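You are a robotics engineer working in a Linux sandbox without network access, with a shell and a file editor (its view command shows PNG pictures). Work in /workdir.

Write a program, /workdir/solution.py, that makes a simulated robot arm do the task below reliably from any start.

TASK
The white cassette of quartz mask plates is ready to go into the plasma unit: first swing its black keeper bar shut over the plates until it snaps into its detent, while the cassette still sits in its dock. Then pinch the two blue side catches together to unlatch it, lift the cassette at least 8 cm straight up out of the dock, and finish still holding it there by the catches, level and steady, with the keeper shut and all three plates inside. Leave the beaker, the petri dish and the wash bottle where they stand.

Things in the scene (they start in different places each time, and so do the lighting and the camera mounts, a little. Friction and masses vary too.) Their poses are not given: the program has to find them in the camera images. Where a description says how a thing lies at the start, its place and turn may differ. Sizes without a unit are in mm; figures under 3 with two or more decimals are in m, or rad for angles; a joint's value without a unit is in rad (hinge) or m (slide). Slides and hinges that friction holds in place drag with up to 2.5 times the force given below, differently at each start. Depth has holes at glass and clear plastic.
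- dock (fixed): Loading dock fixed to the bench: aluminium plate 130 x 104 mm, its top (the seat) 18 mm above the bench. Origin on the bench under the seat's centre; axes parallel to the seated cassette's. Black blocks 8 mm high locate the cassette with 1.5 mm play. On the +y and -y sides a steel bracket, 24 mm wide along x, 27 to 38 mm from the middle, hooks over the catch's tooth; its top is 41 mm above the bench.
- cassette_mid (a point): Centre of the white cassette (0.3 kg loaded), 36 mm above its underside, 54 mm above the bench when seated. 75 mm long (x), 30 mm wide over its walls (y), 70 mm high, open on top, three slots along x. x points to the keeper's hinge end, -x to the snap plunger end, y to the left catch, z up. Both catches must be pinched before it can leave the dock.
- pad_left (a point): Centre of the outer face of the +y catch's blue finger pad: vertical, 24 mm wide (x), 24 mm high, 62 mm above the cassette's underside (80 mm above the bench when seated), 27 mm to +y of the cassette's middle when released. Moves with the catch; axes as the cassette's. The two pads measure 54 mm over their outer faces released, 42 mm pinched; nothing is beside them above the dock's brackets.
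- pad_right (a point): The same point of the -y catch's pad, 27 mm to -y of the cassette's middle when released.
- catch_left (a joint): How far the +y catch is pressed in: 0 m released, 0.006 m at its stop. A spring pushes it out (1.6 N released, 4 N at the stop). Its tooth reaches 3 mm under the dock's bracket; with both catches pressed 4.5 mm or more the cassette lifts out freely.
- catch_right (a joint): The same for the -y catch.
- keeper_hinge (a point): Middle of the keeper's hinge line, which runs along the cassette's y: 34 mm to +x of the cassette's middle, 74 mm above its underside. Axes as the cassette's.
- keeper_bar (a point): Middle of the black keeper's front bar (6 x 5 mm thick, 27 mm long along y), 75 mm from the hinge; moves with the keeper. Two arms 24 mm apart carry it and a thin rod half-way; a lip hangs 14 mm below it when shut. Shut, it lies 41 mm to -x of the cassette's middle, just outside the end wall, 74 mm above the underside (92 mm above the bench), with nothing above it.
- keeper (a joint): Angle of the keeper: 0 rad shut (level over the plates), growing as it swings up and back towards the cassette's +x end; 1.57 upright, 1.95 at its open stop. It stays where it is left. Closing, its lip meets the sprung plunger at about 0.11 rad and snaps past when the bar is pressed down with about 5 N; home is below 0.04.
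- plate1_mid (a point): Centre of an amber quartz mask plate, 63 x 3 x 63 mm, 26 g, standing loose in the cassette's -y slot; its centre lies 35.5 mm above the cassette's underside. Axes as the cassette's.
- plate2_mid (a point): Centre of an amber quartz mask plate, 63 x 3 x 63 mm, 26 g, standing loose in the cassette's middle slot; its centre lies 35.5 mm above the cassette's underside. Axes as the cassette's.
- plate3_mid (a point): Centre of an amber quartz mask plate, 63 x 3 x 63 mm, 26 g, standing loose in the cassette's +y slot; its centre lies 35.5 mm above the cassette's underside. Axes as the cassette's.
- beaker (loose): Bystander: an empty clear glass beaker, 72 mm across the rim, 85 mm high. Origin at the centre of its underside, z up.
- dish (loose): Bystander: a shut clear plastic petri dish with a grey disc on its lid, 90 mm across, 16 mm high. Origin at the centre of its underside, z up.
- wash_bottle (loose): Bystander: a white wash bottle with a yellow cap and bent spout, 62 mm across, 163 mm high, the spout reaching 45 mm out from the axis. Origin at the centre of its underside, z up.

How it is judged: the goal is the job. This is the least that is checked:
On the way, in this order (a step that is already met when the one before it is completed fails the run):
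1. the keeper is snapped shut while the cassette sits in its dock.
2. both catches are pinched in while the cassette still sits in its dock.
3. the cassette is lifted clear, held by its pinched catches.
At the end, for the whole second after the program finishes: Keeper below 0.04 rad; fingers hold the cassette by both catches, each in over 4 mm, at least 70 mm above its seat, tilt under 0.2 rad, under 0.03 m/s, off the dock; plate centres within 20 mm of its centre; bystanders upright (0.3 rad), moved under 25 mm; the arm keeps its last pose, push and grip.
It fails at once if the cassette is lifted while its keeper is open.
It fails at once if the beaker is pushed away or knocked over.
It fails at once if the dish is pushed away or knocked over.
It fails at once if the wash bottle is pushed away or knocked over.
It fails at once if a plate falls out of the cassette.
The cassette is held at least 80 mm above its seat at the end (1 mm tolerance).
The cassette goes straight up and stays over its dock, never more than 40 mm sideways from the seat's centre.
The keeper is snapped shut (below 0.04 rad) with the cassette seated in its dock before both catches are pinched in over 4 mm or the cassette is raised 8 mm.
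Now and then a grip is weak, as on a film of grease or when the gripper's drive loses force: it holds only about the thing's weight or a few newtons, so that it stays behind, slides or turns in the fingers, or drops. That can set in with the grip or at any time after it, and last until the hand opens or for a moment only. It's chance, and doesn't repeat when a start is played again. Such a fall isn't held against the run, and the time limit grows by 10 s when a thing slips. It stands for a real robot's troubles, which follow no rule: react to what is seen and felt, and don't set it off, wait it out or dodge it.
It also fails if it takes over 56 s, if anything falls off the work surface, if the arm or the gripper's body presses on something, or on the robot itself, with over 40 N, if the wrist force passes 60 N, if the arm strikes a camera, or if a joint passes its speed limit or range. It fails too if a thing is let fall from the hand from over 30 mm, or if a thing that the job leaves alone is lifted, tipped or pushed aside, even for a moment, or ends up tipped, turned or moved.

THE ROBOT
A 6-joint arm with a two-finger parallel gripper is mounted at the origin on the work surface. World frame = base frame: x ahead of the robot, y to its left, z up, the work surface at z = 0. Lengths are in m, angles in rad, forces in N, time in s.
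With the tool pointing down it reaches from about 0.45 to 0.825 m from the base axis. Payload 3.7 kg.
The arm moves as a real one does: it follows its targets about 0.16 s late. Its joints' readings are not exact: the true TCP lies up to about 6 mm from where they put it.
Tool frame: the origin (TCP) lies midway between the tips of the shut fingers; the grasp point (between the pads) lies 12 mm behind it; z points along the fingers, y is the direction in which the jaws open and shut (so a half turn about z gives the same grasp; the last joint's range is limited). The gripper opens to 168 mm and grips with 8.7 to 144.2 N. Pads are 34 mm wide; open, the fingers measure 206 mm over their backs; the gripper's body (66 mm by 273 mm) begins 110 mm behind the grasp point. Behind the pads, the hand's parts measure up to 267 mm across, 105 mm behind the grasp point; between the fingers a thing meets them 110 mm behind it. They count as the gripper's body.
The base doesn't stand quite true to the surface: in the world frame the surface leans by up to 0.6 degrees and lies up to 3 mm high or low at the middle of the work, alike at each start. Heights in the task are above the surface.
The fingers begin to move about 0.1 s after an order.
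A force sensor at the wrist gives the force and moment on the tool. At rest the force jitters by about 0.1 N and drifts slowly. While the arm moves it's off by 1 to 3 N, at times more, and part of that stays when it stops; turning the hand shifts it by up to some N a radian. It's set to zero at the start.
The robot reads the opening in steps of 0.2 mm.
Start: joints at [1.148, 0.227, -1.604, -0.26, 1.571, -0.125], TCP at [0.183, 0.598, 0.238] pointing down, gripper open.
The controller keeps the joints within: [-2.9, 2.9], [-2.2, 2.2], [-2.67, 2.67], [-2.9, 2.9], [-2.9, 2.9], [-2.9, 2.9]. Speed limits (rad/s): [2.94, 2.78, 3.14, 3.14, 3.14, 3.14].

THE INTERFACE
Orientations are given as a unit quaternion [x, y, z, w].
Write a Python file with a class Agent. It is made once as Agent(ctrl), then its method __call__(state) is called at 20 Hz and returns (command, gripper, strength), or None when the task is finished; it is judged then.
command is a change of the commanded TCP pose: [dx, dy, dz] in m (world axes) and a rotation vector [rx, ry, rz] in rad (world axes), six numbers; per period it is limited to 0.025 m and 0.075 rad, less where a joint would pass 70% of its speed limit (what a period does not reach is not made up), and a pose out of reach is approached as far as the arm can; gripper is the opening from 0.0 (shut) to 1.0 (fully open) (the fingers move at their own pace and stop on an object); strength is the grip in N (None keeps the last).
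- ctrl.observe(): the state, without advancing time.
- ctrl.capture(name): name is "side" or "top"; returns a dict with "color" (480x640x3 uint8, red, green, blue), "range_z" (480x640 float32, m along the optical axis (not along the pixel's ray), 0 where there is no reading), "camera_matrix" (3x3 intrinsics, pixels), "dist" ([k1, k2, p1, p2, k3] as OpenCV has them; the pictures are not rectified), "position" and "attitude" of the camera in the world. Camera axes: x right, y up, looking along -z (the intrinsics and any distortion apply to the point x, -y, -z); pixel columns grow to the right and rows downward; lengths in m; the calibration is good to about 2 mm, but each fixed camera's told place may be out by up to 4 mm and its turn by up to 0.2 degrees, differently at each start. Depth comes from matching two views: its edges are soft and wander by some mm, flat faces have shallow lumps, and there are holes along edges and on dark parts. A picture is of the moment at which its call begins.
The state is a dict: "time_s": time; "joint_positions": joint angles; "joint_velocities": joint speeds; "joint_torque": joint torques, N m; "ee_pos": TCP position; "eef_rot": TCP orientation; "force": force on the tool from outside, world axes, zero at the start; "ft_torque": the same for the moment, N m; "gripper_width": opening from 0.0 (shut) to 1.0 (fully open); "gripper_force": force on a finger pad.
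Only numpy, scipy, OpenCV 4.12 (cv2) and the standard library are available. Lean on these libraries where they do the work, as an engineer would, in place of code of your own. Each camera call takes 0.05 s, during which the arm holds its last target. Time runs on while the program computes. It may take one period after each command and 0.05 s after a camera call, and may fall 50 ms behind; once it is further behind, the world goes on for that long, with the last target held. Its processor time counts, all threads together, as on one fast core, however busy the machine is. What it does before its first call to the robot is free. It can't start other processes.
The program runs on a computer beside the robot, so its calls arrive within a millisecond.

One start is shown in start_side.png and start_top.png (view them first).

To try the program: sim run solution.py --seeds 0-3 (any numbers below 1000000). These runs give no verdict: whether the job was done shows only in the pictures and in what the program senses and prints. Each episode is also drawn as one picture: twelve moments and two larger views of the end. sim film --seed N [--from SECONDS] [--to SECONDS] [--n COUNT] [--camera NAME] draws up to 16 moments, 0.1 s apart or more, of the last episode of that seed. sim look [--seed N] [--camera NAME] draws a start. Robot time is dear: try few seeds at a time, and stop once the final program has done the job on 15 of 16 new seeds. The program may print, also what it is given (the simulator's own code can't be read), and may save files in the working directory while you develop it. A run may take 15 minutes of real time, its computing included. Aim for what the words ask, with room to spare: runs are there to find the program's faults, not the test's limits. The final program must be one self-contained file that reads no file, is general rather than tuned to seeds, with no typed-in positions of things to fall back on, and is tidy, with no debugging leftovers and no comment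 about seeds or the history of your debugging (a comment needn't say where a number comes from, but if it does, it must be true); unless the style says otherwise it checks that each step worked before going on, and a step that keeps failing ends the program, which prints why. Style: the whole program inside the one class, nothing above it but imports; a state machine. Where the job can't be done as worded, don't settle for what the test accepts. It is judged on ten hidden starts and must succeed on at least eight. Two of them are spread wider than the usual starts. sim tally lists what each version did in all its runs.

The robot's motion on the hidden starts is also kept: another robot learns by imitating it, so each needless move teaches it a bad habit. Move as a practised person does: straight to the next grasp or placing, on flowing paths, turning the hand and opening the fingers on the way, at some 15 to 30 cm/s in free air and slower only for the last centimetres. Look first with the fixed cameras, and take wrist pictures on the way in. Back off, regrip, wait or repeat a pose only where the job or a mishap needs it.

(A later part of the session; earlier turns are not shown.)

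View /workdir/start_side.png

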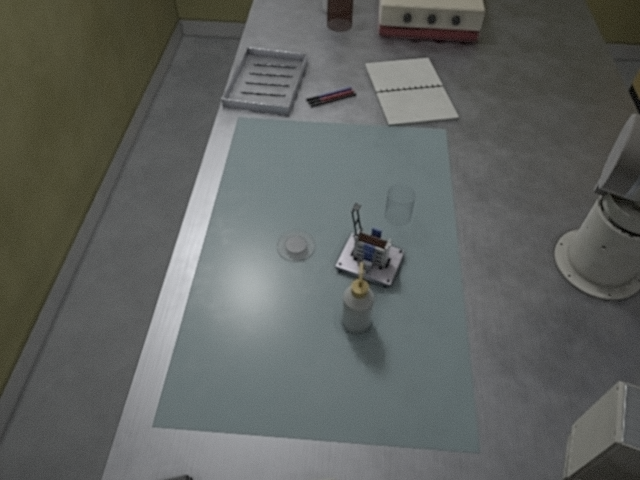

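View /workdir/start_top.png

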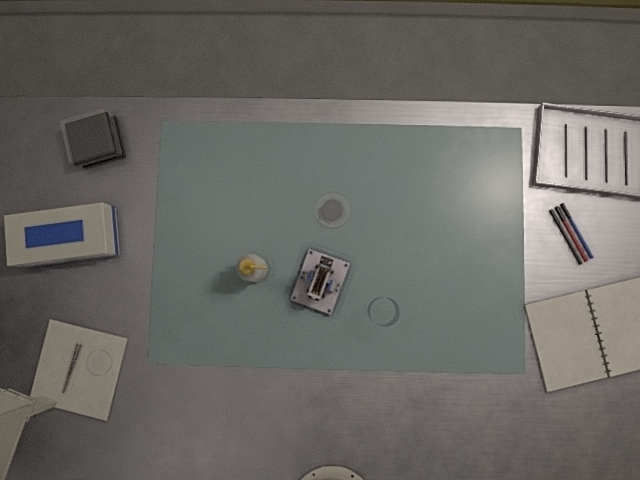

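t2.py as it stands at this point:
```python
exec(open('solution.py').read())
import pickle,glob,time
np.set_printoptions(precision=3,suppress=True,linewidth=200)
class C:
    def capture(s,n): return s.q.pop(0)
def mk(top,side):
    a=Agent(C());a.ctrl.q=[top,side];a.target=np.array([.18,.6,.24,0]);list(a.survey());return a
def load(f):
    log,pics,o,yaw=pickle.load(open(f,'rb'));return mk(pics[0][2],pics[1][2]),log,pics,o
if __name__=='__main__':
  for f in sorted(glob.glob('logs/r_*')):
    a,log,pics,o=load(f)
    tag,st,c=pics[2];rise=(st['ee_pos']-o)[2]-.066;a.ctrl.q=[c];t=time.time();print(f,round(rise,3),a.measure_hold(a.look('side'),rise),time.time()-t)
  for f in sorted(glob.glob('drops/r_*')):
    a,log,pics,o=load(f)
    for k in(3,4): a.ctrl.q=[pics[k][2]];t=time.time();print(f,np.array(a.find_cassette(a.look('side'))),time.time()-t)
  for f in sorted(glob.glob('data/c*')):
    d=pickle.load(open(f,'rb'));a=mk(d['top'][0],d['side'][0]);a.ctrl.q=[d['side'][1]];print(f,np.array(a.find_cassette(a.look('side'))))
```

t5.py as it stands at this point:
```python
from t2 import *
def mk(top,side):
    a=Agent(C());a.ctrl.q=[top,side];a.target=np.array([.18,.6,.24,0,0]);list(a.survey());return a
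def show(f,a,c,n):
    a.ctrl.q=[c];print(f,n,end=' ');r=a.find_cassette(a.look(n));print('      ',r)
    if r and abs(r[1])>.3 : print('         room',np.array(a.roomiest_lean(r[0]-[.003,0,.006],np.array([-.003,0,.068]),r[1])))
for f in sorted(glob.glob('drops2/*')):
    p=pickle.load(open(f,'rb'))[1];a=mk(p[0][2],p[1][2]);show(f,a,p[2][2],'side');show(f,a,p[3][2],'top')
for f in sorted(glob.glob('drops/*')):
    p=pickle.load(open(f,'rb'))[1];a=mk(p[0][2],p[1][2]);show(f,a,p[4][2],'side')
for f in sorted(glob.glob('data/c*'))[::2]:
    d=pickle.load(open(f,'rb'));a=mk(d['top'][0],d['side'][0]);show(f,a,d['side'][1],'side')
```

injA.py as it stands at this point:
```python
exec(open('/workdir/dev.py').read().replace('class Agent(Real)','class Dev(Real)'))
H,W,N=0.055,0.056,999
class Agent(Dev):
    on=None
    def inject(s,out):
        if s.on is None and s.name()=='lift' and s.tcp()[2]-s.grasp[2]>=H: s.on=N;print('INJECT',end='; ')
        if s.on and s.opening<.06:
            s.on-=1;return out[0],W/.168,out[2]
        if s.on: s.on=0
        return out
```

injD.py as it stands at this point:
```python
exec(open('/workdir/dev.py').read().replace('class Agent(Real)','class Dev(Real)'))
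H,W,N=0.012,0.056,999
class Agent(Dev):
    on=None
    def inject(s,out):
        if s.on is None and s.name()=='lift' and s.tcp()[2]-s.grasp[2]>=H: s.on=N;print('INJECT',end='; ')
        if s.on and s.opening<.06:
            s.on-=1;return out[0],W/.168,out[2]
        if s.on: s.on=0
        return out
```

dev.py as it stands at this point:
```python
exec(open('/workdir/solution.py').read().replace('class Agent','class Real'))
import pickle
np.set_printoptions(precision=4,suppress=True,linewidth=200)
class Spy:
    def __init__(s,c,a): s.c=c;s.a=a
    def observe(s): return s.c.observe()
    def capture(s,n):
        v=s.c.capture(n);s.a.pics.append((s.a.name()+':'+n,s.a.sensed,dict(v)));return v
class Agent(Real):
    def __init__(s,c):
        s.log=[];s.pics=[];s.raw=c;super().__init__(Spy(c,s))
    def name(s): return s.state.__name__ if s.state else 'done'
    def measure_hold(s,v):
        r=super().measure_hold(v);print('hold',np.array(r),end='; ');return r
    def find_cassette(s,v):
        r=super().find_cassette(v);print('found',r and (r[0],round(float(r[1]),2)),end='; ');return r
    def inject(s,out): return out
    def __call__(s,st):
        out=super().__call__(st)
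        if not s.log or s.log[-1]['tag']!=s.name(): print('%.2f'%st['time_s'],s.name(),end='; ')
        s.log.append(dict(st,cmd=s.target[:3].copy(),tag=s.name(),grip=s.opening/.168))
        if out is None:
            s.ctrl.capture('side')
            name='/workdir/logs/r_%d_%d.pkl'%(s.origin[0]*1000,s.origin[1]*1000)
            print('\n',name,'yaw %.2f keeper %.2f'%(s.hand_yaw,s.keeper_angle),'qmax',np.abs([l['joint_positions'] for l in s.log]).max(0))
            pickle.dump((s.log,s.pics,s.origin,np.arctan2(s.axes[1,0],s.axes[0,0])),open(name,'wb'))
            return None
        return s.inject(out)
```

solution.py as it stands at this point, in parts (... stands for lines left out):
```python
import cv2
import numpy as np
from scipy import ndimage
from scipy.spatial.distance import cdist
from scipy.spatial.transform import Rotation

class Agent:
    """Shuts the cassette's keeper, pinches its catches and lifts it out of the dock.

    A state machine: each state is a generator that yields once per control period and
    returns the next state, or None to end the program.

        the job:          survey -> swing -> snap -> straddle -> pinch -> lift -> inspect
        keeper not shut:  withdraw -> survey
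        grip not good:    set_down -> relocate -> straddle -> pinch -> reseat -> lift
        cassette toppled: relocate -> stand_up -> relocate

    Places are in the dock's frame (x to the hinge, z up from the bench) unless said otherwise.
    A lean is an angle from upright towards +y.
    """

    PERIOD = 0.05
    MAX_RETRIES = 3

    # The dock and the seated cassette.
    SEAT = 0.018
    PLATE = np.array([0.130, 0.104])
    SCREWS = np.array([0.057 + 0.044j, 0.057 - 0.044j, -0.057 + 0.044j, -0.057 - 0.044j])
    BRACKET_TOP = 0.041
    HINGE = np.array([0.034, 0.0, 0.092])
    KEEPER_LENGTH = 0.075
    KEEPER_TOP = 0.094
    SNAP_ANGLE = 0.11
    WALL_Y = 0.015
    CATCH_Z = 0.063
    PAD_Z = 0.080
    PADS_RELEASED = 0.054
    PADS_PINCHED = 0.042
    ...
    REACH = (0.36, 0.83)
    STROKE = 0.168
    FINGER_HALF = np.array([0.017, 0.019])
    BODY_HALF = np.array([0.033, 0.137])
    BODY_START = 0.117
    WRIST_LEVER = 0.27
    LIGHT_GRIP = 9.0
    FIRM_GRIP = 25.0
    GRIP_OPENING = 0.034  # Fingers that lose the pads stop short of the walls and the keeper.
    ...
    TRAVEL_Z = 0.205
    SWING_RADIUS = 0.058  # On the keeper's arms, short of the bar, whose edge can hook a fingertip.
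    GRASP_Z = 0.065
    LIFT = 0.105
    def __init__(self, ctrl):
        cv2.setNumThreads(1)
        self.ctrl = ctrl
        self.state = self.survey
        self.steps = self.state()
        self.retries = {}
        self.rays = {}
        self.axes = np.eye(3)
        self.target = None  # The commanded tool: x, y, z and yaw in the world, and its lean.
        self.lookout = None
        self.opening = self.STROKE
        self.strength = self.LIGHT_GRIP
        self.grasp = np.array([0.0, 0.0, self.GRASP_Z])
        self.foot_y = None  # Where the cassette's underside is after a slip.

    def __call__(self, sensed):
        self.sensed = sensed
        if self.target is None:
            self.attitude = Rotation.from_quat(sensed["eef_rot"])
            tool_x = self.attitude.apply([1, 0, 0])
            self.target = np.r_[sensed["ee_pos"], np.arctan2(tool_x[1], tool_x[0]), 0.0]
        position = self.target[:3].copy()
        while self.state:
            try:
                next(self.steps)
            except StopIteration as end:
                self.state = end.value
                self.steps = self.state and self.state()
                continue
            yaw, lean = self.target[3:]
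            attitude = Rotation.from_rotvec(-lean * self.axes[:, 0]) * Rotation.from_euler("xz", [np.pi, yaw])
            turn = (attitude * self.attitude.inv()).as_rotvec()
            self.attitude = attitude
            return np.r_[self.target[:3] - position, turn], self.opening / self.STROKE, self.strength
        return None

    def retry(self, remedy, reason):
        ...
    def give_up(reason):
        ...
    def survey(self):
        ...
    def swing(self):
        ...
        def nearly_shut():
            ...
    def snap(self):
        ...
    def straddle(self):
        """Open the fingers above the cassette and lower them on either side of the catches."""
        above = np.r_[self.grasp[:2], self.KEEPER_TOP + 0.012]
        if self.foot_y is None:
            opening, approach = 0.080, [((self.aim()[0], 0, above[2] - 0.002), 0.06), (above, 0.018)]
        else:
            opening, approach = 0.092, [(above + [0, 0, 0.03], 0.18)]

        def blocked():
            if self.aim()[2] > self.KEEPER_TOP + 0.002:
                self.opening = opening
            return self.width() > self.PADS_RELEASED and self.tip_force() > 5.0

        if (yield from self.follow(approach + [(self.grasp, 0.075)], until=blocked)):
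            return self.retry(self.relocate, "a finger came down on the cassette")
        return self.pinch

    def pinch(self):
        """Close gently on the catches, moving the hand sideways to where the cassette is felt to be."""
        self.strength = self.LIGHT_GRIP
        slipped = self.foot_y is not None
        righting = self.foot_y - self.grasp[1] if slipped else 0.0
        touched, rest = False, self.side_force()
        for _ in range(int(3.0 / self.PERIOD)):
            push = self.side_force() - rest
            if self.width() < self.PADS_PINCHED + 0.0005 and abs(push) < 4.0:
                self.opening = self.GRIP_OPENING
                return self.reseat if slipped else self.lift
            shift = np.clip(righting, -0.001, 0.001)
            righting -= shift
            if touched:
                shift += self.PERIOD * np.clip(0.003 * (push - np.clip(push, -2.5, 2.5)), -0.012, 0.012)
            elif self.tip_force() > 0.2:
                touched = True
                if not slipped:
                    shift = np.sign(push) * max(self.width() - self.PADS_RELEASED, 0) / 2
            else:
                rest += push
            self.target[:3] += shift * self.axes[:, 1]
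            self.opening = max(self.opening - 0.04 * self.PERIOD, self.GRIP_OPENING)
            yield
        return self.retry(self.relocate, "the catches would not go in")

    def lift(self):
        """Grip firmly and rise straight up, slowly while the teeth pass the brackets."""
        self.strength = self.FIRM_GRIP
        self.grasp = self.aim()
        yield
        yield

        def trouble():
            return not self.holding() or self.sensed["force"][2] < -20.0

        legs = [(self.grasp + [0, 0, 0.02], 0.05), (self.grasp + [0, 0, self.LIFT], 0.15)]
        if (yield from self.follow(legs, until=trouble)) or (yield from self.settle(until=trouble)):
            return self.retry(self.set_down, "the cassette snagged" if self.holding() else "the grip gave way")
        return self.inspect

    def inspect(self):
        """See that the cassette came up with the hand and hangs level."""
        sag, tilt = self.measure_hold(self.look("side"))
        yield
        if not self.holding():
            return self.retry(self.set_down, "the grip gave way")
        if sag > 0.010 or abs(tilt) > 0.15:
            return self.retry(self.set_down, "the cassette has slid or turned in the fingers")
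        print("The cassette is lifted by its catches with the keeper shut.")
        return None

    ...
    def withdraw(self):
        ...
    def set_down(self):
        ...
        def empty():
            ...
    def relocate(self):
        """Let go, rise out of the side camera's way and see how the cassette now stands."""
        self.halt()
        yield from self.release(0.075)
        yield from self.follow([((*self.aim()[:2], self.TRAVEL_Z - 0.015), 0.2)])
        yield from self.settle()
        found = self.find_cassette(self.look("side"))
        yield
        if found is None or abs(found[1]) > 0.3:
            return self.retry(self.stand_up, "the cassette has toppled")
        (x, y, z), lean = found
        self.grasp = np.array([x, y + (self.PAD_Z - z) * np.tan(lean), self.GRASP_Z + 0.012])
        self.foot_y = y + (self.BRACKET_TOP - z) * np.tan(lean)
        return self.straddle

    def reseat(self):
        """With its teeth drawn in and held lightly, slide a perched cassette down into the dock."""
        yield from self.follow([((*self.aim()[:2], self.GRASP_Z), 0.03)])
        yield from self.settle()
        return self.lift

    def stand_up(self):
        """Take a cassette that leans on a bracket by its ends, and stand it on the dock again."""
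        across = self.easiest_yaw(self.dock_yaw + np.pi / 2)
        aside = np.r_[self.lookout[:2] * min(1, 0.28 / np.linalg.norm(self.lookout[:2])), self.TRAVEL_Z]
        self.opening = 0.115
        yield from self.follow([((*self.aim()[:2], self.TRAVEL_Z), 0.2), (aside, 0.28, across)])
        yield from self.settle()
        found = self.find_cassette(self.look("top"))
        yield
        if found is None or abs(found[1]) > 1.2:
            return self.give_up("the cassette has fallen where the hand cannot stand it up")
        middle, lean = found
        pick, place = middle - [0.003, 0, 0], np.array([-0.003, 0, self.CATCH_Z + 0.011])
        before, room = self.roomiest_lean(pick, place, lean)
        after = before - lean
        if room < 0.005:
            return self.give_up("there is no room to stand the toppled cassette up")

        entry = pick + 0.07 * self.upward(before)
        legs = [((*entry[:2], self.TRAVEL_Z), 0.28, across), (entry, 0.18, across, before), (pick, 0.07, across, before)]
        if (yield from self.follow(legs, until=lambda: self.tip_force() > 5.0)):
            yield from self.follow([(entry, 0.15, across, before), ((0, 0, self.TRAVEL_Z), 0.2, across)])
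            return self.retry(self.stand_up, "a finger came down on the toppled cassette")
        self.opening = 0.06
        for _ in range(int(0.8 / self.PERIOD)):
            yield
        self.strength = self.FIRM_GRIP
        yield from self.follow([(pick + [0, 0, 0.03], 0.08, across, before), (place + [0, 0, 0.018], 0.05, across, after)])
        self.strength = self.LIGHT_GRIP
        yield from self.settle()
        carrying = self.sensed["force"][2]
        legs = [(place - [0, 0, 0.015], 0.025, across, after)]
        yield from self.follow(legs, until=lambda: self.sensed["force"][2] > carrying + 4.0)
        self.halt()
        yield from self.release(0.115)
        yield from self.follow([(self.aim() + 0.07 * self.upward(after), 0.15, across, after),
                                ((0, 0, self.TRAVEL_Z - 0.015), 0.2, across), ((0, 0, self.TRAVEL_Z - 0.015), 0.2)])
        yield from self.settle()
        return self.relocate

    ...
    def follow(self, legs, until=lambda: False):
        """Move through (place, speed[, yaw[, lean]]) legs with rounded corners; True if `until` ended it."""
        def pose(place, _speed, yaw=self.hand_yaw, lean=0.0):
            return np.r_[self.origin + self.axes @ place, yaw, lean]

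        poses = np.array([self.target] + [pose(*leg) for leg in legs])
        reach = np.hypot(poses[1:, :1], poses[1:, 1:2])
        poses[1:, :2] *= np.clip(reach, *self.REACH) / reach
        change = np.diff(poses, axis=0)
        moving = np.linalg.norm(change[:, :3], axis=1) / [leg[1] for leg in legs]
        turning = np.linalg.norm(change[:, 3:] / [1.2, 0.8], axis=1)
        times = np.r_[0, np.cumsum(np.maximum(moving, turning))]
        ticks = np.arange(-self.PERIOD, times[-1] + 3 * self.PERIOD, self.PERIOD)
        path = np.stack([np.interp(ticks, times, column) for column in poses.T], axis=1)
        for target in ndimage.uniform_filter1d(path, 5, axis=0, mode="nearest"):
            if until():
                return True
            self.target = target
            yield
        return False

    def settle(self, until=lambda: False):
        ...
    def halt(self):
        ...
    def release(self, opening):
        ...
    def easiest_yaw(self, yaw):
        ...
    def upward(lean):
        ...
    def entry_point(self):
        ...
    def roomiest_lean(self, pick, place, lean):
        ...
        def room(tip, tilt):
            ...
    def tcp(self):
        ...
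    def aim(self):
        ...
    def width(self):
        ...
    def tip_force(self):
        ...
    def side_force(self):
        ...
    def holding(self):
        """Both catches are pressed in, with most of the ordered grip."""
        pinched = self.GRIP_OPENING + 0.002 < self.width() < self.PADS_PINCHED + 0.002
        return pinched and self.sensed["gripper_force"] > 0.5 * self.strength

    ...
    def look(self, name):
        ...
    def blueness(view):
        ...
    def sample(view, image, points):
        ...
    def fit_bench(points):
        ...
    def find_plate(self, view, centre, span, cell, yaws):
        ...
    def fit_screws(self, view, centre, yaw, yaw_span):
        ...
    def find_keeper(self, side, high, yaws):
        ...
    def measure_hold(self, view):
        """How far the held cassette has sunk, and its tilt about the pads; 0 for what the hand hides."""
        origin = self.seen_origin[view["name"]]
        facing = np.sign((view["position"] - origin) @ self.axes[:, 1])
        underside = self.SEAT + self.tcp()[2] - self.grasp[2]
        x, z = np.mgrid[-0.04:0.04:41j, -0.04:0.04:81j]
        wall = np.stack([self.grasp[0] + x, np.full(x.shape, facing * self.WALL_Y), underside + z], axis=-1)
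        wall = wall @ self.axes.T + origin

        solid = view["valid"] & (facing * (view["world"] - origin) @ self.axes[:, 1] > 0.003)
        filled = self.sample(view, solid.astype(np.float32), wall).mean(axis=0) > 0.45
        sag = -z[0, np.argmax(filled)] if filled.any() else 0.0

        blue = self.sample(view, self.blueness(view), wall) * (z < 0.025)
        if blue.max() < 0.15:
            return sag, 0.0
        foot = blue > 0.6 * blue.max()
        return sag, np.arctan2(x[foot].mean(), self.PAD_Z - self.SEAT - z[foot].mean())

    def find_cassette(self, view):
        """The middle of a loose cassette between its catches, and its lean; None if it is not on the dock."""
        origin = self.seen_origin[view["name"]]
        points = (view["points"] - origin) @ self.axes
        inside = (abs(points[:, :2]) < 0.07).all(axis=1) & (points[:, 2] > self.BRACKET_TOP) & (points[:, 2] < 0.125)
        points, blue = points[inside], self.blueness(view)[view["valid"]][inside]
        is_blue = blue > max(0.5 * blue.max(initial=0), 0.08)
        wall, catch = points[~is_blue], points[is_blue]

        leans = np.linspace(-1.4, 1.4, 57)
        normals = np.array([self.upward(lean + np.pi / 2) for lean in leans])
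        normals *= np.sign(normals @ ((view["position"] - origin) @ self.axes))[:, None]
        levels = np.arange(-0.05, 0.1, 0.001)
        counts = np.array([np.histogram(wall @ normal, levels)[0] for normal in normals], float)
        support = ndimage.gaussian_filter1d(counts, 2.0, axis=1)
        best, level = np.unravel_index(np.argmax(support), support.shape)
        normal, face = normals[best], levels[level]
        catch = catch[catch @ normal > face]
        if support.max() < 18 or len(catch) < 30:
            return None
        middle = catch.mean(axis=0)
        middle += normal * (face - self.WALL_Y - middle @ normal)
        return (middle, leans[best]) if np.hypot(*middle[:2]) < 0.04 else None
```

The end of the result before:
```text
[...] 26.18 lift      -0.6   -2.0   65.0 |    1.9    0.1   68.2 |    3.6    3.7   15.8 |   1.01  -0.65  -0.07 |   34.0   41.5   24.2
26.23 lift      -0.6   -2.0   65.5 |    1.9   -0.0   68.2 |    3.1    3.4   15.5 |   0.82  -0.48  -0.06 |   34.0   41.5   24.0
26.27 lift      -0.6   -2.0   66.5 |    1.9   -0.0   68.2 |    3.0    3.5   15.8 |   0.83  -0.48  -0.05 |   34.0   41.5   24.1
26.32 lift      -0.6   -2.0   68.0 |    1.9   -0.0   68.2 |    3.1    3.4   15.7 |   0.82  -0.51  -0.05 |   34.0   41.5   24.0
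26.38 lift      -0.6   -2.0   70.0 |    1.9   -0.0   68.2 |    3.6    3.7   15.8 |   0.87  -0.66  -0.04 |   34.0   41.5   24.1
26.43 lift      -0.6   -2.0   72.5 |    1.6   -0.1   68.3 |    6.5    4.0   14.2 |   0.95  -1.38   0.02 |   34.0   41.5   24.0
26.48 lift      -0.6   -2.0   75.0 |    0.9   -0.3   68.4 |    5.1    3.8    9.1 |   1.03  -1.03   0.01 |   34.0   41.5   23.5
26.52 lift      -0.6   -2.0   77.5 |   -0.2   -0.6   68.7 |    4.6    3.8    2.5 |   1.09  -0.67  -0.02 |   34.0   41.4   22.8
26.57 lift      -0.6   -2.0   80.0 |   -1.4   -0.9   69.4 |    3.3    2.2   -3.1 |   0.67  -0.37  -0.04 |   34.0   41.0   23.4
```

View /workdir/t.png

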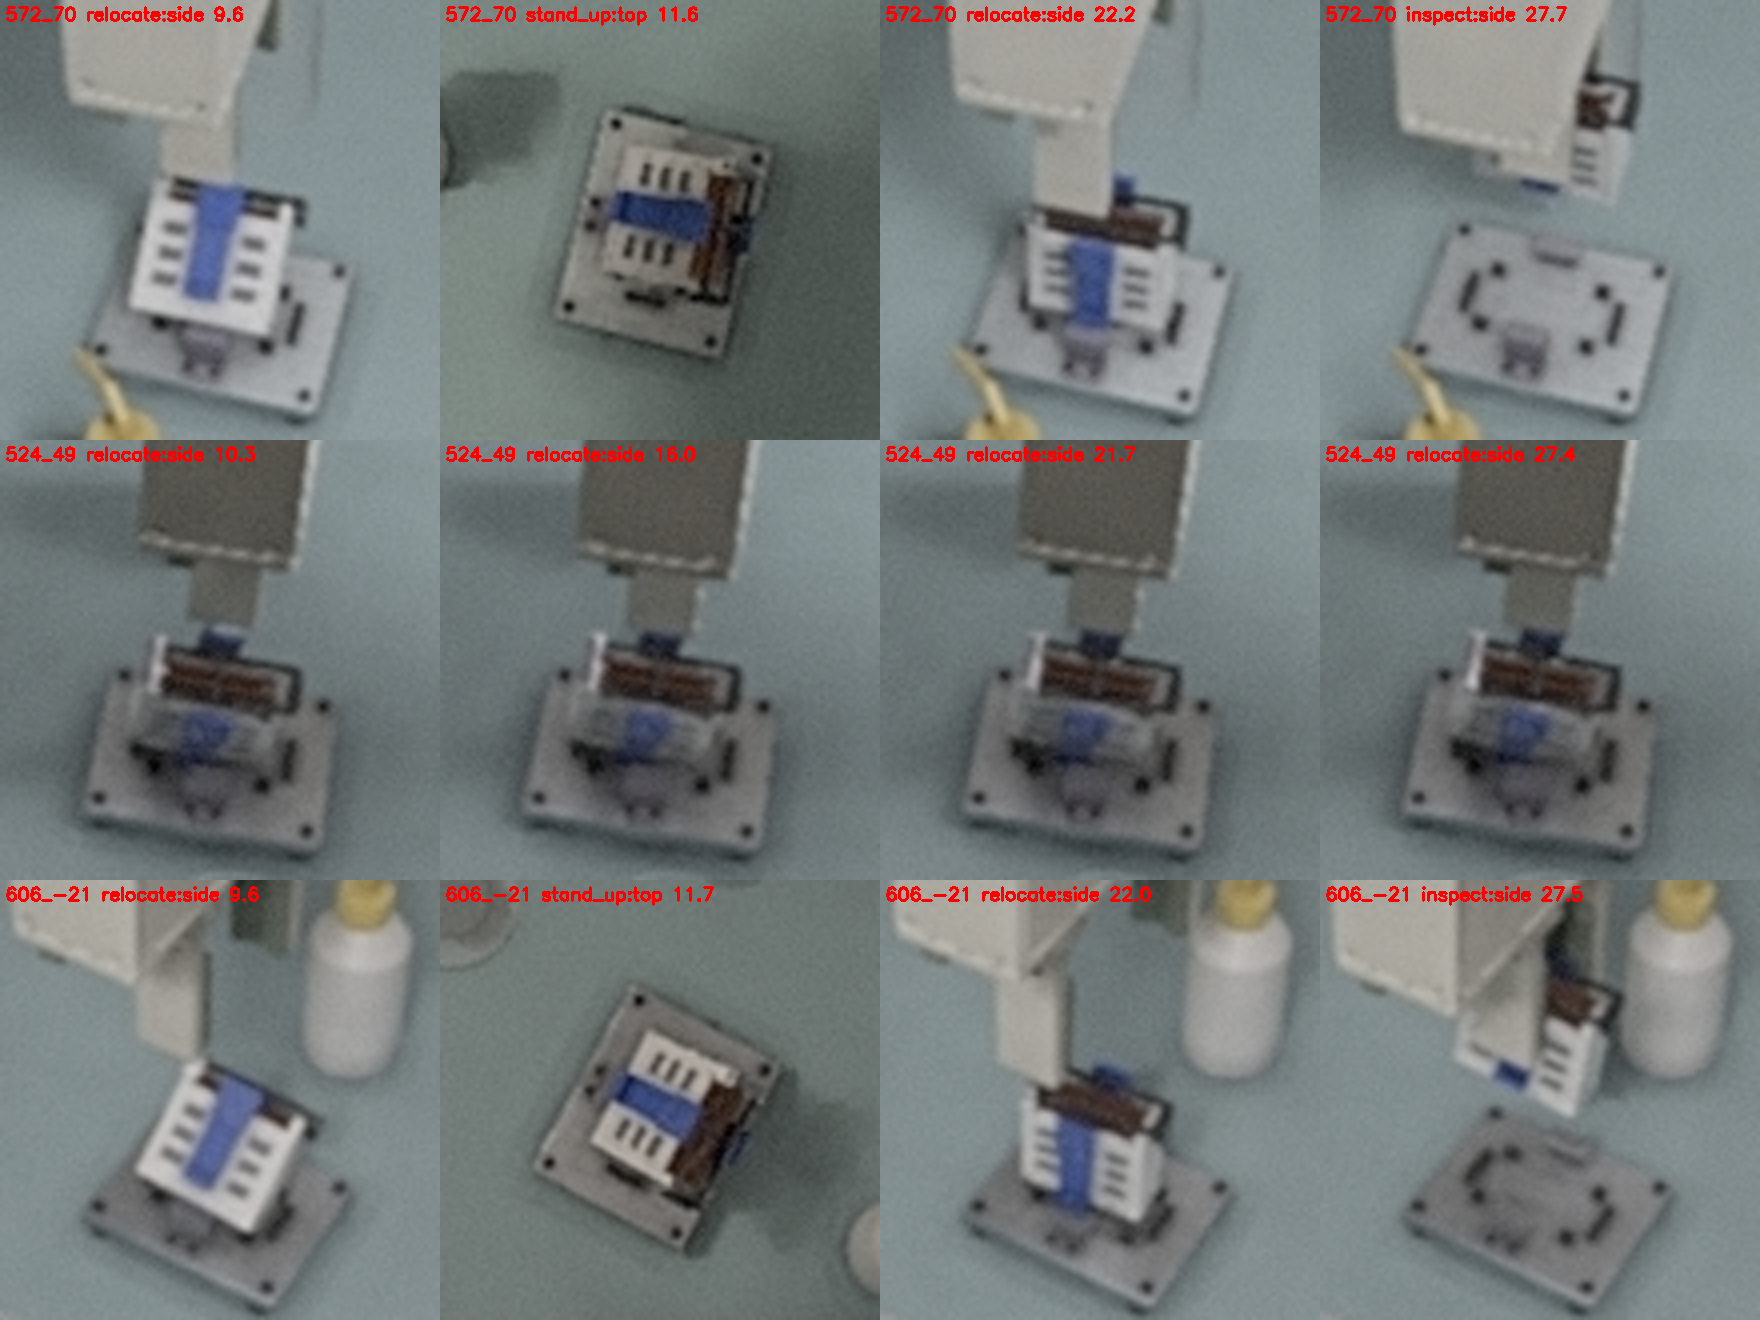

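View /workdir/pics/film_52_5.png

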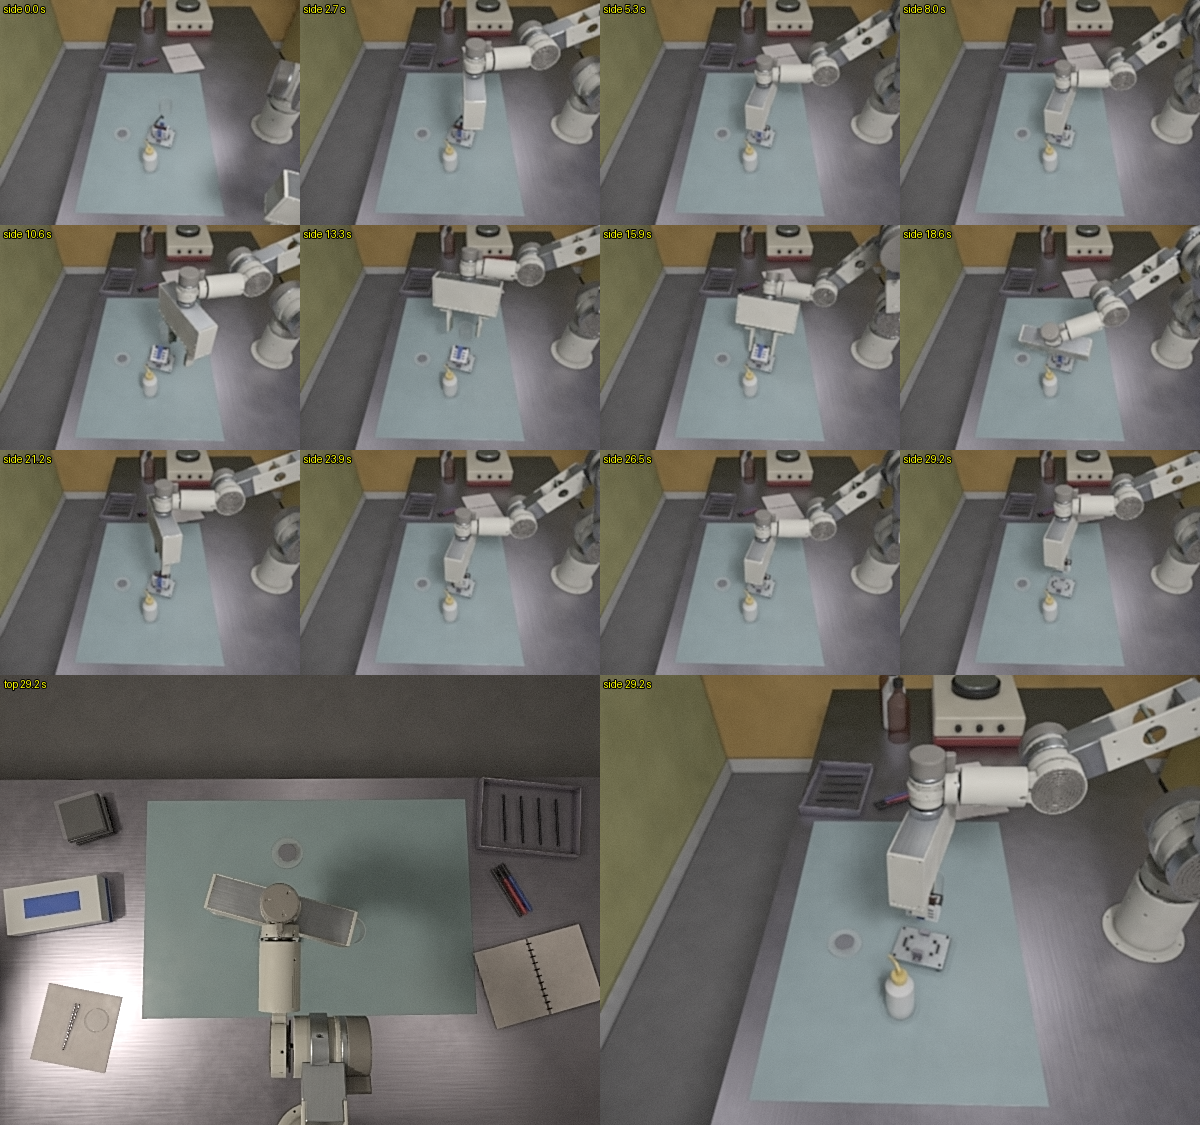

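```bash
cd /workdir; mkdir -p rec; cp logs/* rec/; python - <<'E'
s=open('solution.py').read()
def rep(a,b):
    global s
    assert s.count(a)==1,a
    s=s.replace(a,b)
def cut(a,b,new):
    global s
    i=s.index(a);j=s.index(b,i) if b else len(s)
    s=s[:i]+new+s[j:]
rep("pinch -> reseat -> lift","pinch -> lift -> inspect")
rep("A lean is an angle from upright towards +y.","A lean is an angle from upright towards +y, a pitch one towards +x.")
rep("and its lean.\n        self.lookout","its lean and pitch.\n        self.lookout")
rep("tool_x[0]), 0.0]","tool_x[0]), 0.0, 0.0]")
rep("        self.foot_y = None ","        self.grasp_pitch = 0.0\n        self.foot_y = None ")
rep('''            yaw, lean = self.target[3:]
            attitude = Rotation.from_rotvec(-lean * self.axes[:, 0]) *''','''            yaw, lean, pitch = self.target[3:]
            attitude = Rotation.from_rotvec(self.axes @ [-lean, pitch, 0]) *''')
cut("        above = np.r_[self.grasp","        def blocked",'''        turn = (self.hand_yaw, 0.0, self.grasp_pitch)
        if self.foot_y is None:
            clear = self.KEEPER_TOP + 0.011
            opening, legs = 0.080, [((self.aim()[0], 0, clear), 0.06), ((0, 0, clear), 0.022)]
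        else:
            opening, legs = 0.092, [(self.grasp + [0.06 * self.grasp_pitch, 0, 0.06], 0.18, *turn)]

''')
rep("approach + [(self.grasp, 0.075)]","legs + [(self.grasp, 0.075, *turn)]")
rep('''            if self.width() < self.PADS_PINCHED + 0.0005 and abs(push) < 4.0:
                self.opening = self.GRIP_OPENING
                return self.reseat if slipped else self.lift
''','''            pinched = self.width() < self.PADS_PINCHED + 0.0005
            askew = slipped and self.width() < self.PADS_RELEASED and self.tip_force() > 1.8 * self.strength
            if (pinched or askew) and abs(push) < 4.0:
                return self.lift
''')
cut('''        """Grip firmly and rise''',"        if (yield from self.follow(legs, until=trouble))",'''        """Grip firmly and rise straight up, slowly while the teeth pass the brackets, ending level."""
        self.opening, self.strength = self.GRIP_OPENING, self.FIRM_GRIP
        self.grasp = self.aim()
        yield
        yield

        def trouble():
            return not self.holding() or self.sensed["force"][2] < -20.0

        legs = [(self.grasp + [0, 0, 0.02], 0.05, self.hand_yaw, 0.0, self.grasp_pitch),
                (self.grasp + [0, 0, self.LIFT], 0.15)]
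''')
rep('''        if sag > 0.010 or abs(tilt) > 0.15:''','''        if sag > 0.010 or abs(tilt) > 0.14 or self.width() > self.PADS_PINCHED + 0.001:''')
cut('''        """Both catches are pressed in''',"    # -------",'''        """Something as wide as the catches is between the fingers, with most of the ordered grip."""
        return self.width() > self.GRIP_OPENING + 0.002 and self.sensed["gripper_force"] > 0.5 * self.strength

''')
cut("        (x, y, z), lean = found","    def stand_up",'''        middle, lean, self.grasp_pitch = found
        self.grasp = middle + [0, 0.012 * lean, -0.003]
        self.foot_y = middle[1] - (middle[2] - self.BRACKET_TOP) * np.tan(lean)
        return self.straddle

''')
rep("        middle, lean = found","        middle, lean, _ = found")
rep("(place, speed[, yaw[, lean]])","(place, speed[, yaw, lean, pitch])")
rep("lean=0.0):\n            return np.r_[self.origin + self.axes @ place, yaw, lean]","lean=0.0, pitch=0.0):\n            return np.r_[self.origin + self.axes @ place, yaw, lean, pitch]")
rep("[1.2, 0.8]","[1.2, 0.8, 0.8]")
rep("underside = self.SEAT + self.tcp()[2] - self.grasp[2]","underside = self.SEAT + self.tcp()[2] - self.GRASP_Z")
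rep("its catches, and its lean; None","its catches, its lean and its pitch; None")
rep('''        normals *= np.sign(normals @ ((view["position"] - origin) @ self.axes))[:, None]
''','''        sight = (view["position"] - origin) @ self.axes
        normals *= np.sign(normals @ sight)[:, None]
''')
rep('''        return (middle, leans[best]) if np''','''        flat = catch - np.outer(catch @ normal / (sight @ normal), sight)
        spread = np.cov(flat @ self.upward(leans[best]), flat[:, 0])
        pitch = np.arctan2(2 * spread[0, 1], spread[0, 0] - spread[1, 1]) / 2
        return (middle, leans[best], np.clip(pitch, -0.35, 0.35)) if np''')
open('solution.py','w').write(s)
E
sed -i 's/round(float(r\[1\]),2))/np.array(r[1:]).round(2))/' dev.py
cat > t5.py <<'E'
from t2 import *
def mk(top,side):
    a=Agent(C());a.ctrl.q=[top,side];a.target=np.array([.18,.6,.24,0,0,0]);list(a.survey());return a
def show(f,a,c,n):
    a.ctrl.q=[c];r=a.find_cassette(a.look(n));print(f,n,r and np.r_[r])
for f in sorted(glob.glob('rec/*')):
    p=pickle.load(open(f,'rb'))[1];a=mk(p[0][2],p[1][2])
    for q in p:
        if q[0].startswith('reloc'): show(f,a,q[2],'side')
for f in sorted(glob.glob('drops/*')):
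    p=pickle.load(open(f,'rb'))[1];a=mk(p[0][2],p[1][2]);show(f,a,p[4][2],'side')
for f in sorted(glob.glob('data/c*')):
    d=pickle.load(open(f,'rb'));a=mk(d['top'][0],d['side'][0]);show(f,a,d['side'][1],'side')
E
python t5.py
```

```text
rec/r_467_-9.pkl side [ 0.     0.001  0.068 -0.05   0.004]
rec/r_524_49.pkl side [ 0.004  0.005  0.075  0.15  -0.159]
rec/r_524_49.pkl side [ 0.004  0.003  0.075  0.15  -0.185]
rec/r_524_49.pkl side [ 0.005  0.003  0.076  0.25  -0.117]
rec/r_524_49.pkl side [ 0.006  0.002  0.074  0.2   -0.117]
rec/r_572_70.pkl side [ 0.006 -0.015  0.06  -0.95  -0.008]
rec/r_572_70.pkl side [-0.001 -0.002  0.074  0.    -0.002]
rec/r_606_-21.pkl side [-0.003 -0.013  0.06  -0.85  -0.119]
rec/r_606_-21.pkl side [ 0.002 -0.003  0.07  -0.1    0.023]
rec/r_606_-21.pkl side [ 0.004 -0.001  0.069 -0.05  -0.129]
drops/r_435_36.pkl side [-0.001  0.     0.073 -0.05   0.004]
drops/r_524_49.pkl side [ 0.005 -0.011  0.058 -1.     0.015]
drops/r_572_70.pkl side [-0.003 -0.013  0.061 -1.     0.002]
drops/r_688_21.pkl side [-0.005 -0.012  0.06  -0.95  -0.014]
data/c000_510823.pkl side [-0.001  0.002  0.069  0.     0.007]
data/c001_497553.pkl side [-0.002 -0.001  0.067 -0.05   0.009]
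data/c002_502760.pkl side [ 0.001  0.     0.068  0.    -0.015]
data/c003_487859.pkl side [ 0.002  0.002  0.068 -0.05   0.052]
data/c004_496724.pkl side [-0.001 -0.002  0.066 -0.1    0.034]
data/c005_524780.pkl side [-0.001  0.003  0.07  -0.05  -0.01 ]
data/c006_485063.pkl side [-0.001  0.     0.069  0.     0.016]
data/c007_488530.pkl side [-0.002  0.001  0.065 -0.1    0.009]
data/c008_523533.pkl side [ 0.     0.001  0.067 -0.05   0.02 ]
data/c009_495942.pkl side [0.002 0.001 0.072 0.05  0.045]
data/c010_518784.pkl side [ 0.001 -0.     0.069 -0.05  -0.028]
data/c011_494930.pkl side [-0.001  0.     0.065 -0.1    0.092]
data/c012_507422.pkl side [-0.    -0.001  0.065  0.     0.002]
data/c013_521166.pkl side [0.    0.    0.069 0.    0.025]
data/c014_518248.pkl side [0.001 0.    0.069 0.    0.03 ]
data/c015_493164.pkl side [ 0.    -0.001  0.065 -0.05   0.033]
```

```bash
cd /workdir; rm logs/*; mk(){ sed "s/PARAMS/$2/" inj_t.py > $1; }; mk injC.py "0.06,0.050,2"; mk injE.py "0.0,0.056,999";
(sim run injA.py --seeds 6,8,101; sim run injD.py --seeds 2,7;  sim run injC.py --seeds 4; sim run injE.py --seeds 10) | grep -v -e drawn -e printed
```

```text
seed 6: ran (40.79 s, 0.29 s of it while the program computed)
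  peaks (forces smoothed over 0.04 s; joint_speed as a share of its limit): {'wrist_N': 14.54, 'joint_speed': 0.38}
    0.00 survey; 0.29 swing; 5.24 snap; 5.89 straddle; 7.14 pinch; 8.24 lift; INJECT; Trying again: the grip gave way.
    9.39 set_down; 9.54 relocate; found (array([ 0.0108, -0.011 ,  0.0594]), array([-1.  ,  0.05])); Trying again: the cassette has toppled.
    10.34 stand_up; found (array([ 0.0102, -0.0138,  0.0603]), array([-0.95,  0.04])); 22.34 relocate; found (array([-0.0013,  0.0162,  0.0611]), array([1.05, 0.09])); Trying again: the cassette has toppled.
    22.69 stand_up; found (array([-0.0005,  0.013 ,  0.0585]), array([0.95, 0.08])); 34.69 relocate; found (array([-0.0019,  0.0003,  0.0734]), array([-0.05,  0.01])); 35.04 straddle; 36.39 pinch; 37.79 lift; hold [-0.007   0.0291]; 39.34 inspect; The cassette is lifted by its catches with the keeper shut.
    39.44 done; 
     /workdir/logs/r_524_49.pkl yaw -0.15 keeper 1.43 qmax [1.1479 0.3838 2.2635 0.8743 2.043  1.819 ]
seed 8: ran (13.22 s, 0.28 s of it while the program computed)
  peaks (forces smoothed over 0.04 s; joint_speed as a share of its limit): {'wrist_N': 12.71, 'joint_speed': 0.54}
    0.00 survey; 0.25 swing; 4.62 snap; 5.28 straddle; 6.53 pinch; 7.62 lift; INJECT; Trying again: the grip gave way.
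    8.78 set_down; 8.93 relocate; found None; Trying again: the cassette has toppled.
    9.78 stand_up; found None; Giving up: the cassette has fallen where the hand cannot stand it up.
    11.88 done; 
     /workdir/logs/r_425_101.pkl yaw 0.34 keeper 1.25 qmax [1.1479 0.3608 2.4818 0.9229 1.5713 1.9203]
seed 101: ran (13.98 s, 0.23 s of it while the program computed)
  peaks (forces smoothed over 0.04 s; joint_speed as a share of its limit): {'wrist_N': 14.49, 'joint_speed': 0.51}
    0.00 survey; 0.23 swing; 5.48 snap; 6.08 straddle; 7.28 pinch; 8.38 lift; INJECT; Trying again: the grip gave way.
    9.53 set_down; 9.68 relocate; found None; Trying again: the cassette has toppled.
    10.53 stand_up; found None; Giving up: the cassette has fallen where the hand cannot stand it up.
    12.63 done; 
     /workdir/logs/r_578_-35.pkl yaw 0.11 keeper 1.78 qmax [1.1479 0.4044 2.1222 0.8161 1.5712 1.7329]
3 run
seed 2: ran (27.81 s, 0.11 s of it while the program computed)
  peaks (forces smoothed over 0.04 s; joint_speed as a share of its limit): {'wrist_N': 12.68, 'joint_speed': 0.38}
    0.00 survey; 0.15 swing; 4.91 snap; 5.36 straddle; 6.56 pinch; 7.66 lift; INJECT; Trying again: the grip gave way.
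    8.41 set_down; 8.56 relocate; found (array([-0.0018, -0.0106,  0.0568]), array([-1.05, -0.03])); Trying again: the cassette has toppled.
    9.61 stand_up; found (array([-0.0008, -0.0115,  0.058 ]), array([-0.85, -0.05])); 21.66 relocate; found (array([ 0.002 , -0.0035,  0.0705]), array([-0.05, -0.02])); 22.01 straddle; 23.36 pinch; 24.76 lift; hold [-0.01    0.0737]; 26.36 inspect; The cassette is lifted by its catches with the keeper shut.
    26.46 done; 
     /workdir/logs/r_606_-21.pkl yaw -0.49 keeper 1.23 qmax [1.1479 0.6019 2.0905 0.9891 1.8878 1.4522]
seed 7: ran (40.88 s, 0.23 s of it while the program computed)
  peaks (forces smoothed over 0.04 s; joint_speed as a share of its limit): {'wrist_N': 12.97, 'joint_speed': 0.38}
    0.00 survey; 0.15 swing; 4.98 snap; 5.63 straddle; 6.83 pinch; 7.93 lift; INJECT; Trying again: the grip gave way.
    8.68 set_down; 8.83 relocate; found (array([ 0.0049, -0.0131,  0.0585]), array([-0.95,  0.06])); Trying again: the cassette has toppled.
    9.93 stand_up; found (array([ 0.0057, -0.0124,  0.0591]), array([-1.  ,  0.05])); 22.33 relocate; found (array([-0.0005,  0.0117,  0.0563]), array([0.95, 0.05])); Trying again: the cassette has toppled.
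    22.68 stand_up; found (array([0.0001, 0.0135, 0.0588]), array([0.95, 0.09])); 34.73 relocate; found (array([-0.0018, -0.001 ,  0.0741]), array([0.  , 0.01])); 35.08 straddle; 36.43 pinch; 37.83 lift; hold [-0.019   0.0222]; 39.43 inspect; The cassette is lifted by its catches with the keeper shut.
    39.53 done; 
     /workdir/logs/r_435_36.pkl yaw -0.33 keeper 1.53 qmax [1.1479 0.4736 2.6187 1.0053 2.0483 1.7593]
2 run
seed 4: ran (17.91 s, 0.16 s of it while the program computed)
  peaks (forces smoothed over 0.04 s; joint_speed as a share of its limit): {'wrist_N': 11.42, 'joint_speed': 0.24}
    0.00 survey; 0.15 swing; 4.96 snap; 5.46 straddle; 6.66 pinch; 7.76 lift; INJECT; Trying again: the grip gave way.
    8.96 set_down; 10.56 relocate; found (array([-0.0014, -0.0003,  0.0666]), array([-0.05,  0.02])); 12.06 straddle; 13.46 pinch; 14.91 lift; hold [-0.009   0.0776]; 16.46 inspect; The cassette is lifted by its catches with the keeper shut.
    16.56 done; 
     /workdir/logs/r_688_21.pkl yaw -0.51 keeper 1.28 qmax [1.1479 0.6272 1.9179 0.6496 1.5787 0.4333]
1 run
seed 10: ran (15.68 s, 0.18 s of it while the program computed)
  peaks (forces smoothed over 0.04 s; joint_speed as a share of its limit): {'wrist_N': 13.53, 'joint_speed': 0.27}
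    0.00 survey; 0.15 swing; 5.48 snap; 6.03 straddle; 7.23 pinch; 8.33 lift; INJECT; Trying again: the grip gave way.
    8.48 set_down; 8.63 relocate; found (array([-0.0003, -0.0013,  0.0663]), array([-0.05,  0.03])); 9.88 straddle; 11.28 pinch; 12.68 lift; hold [-0.005   0.0565]; 14.23 inspect; The cassette is lifted by its catches with the keeper shut.
    14.33 done; 
     /workdir/logs/r_674_-56.pkl yaw -0.43 keeper 1.68 qmax [1.1479 0.6528 1.9716 0.6722 1.5775 0.2283]
1 run
```

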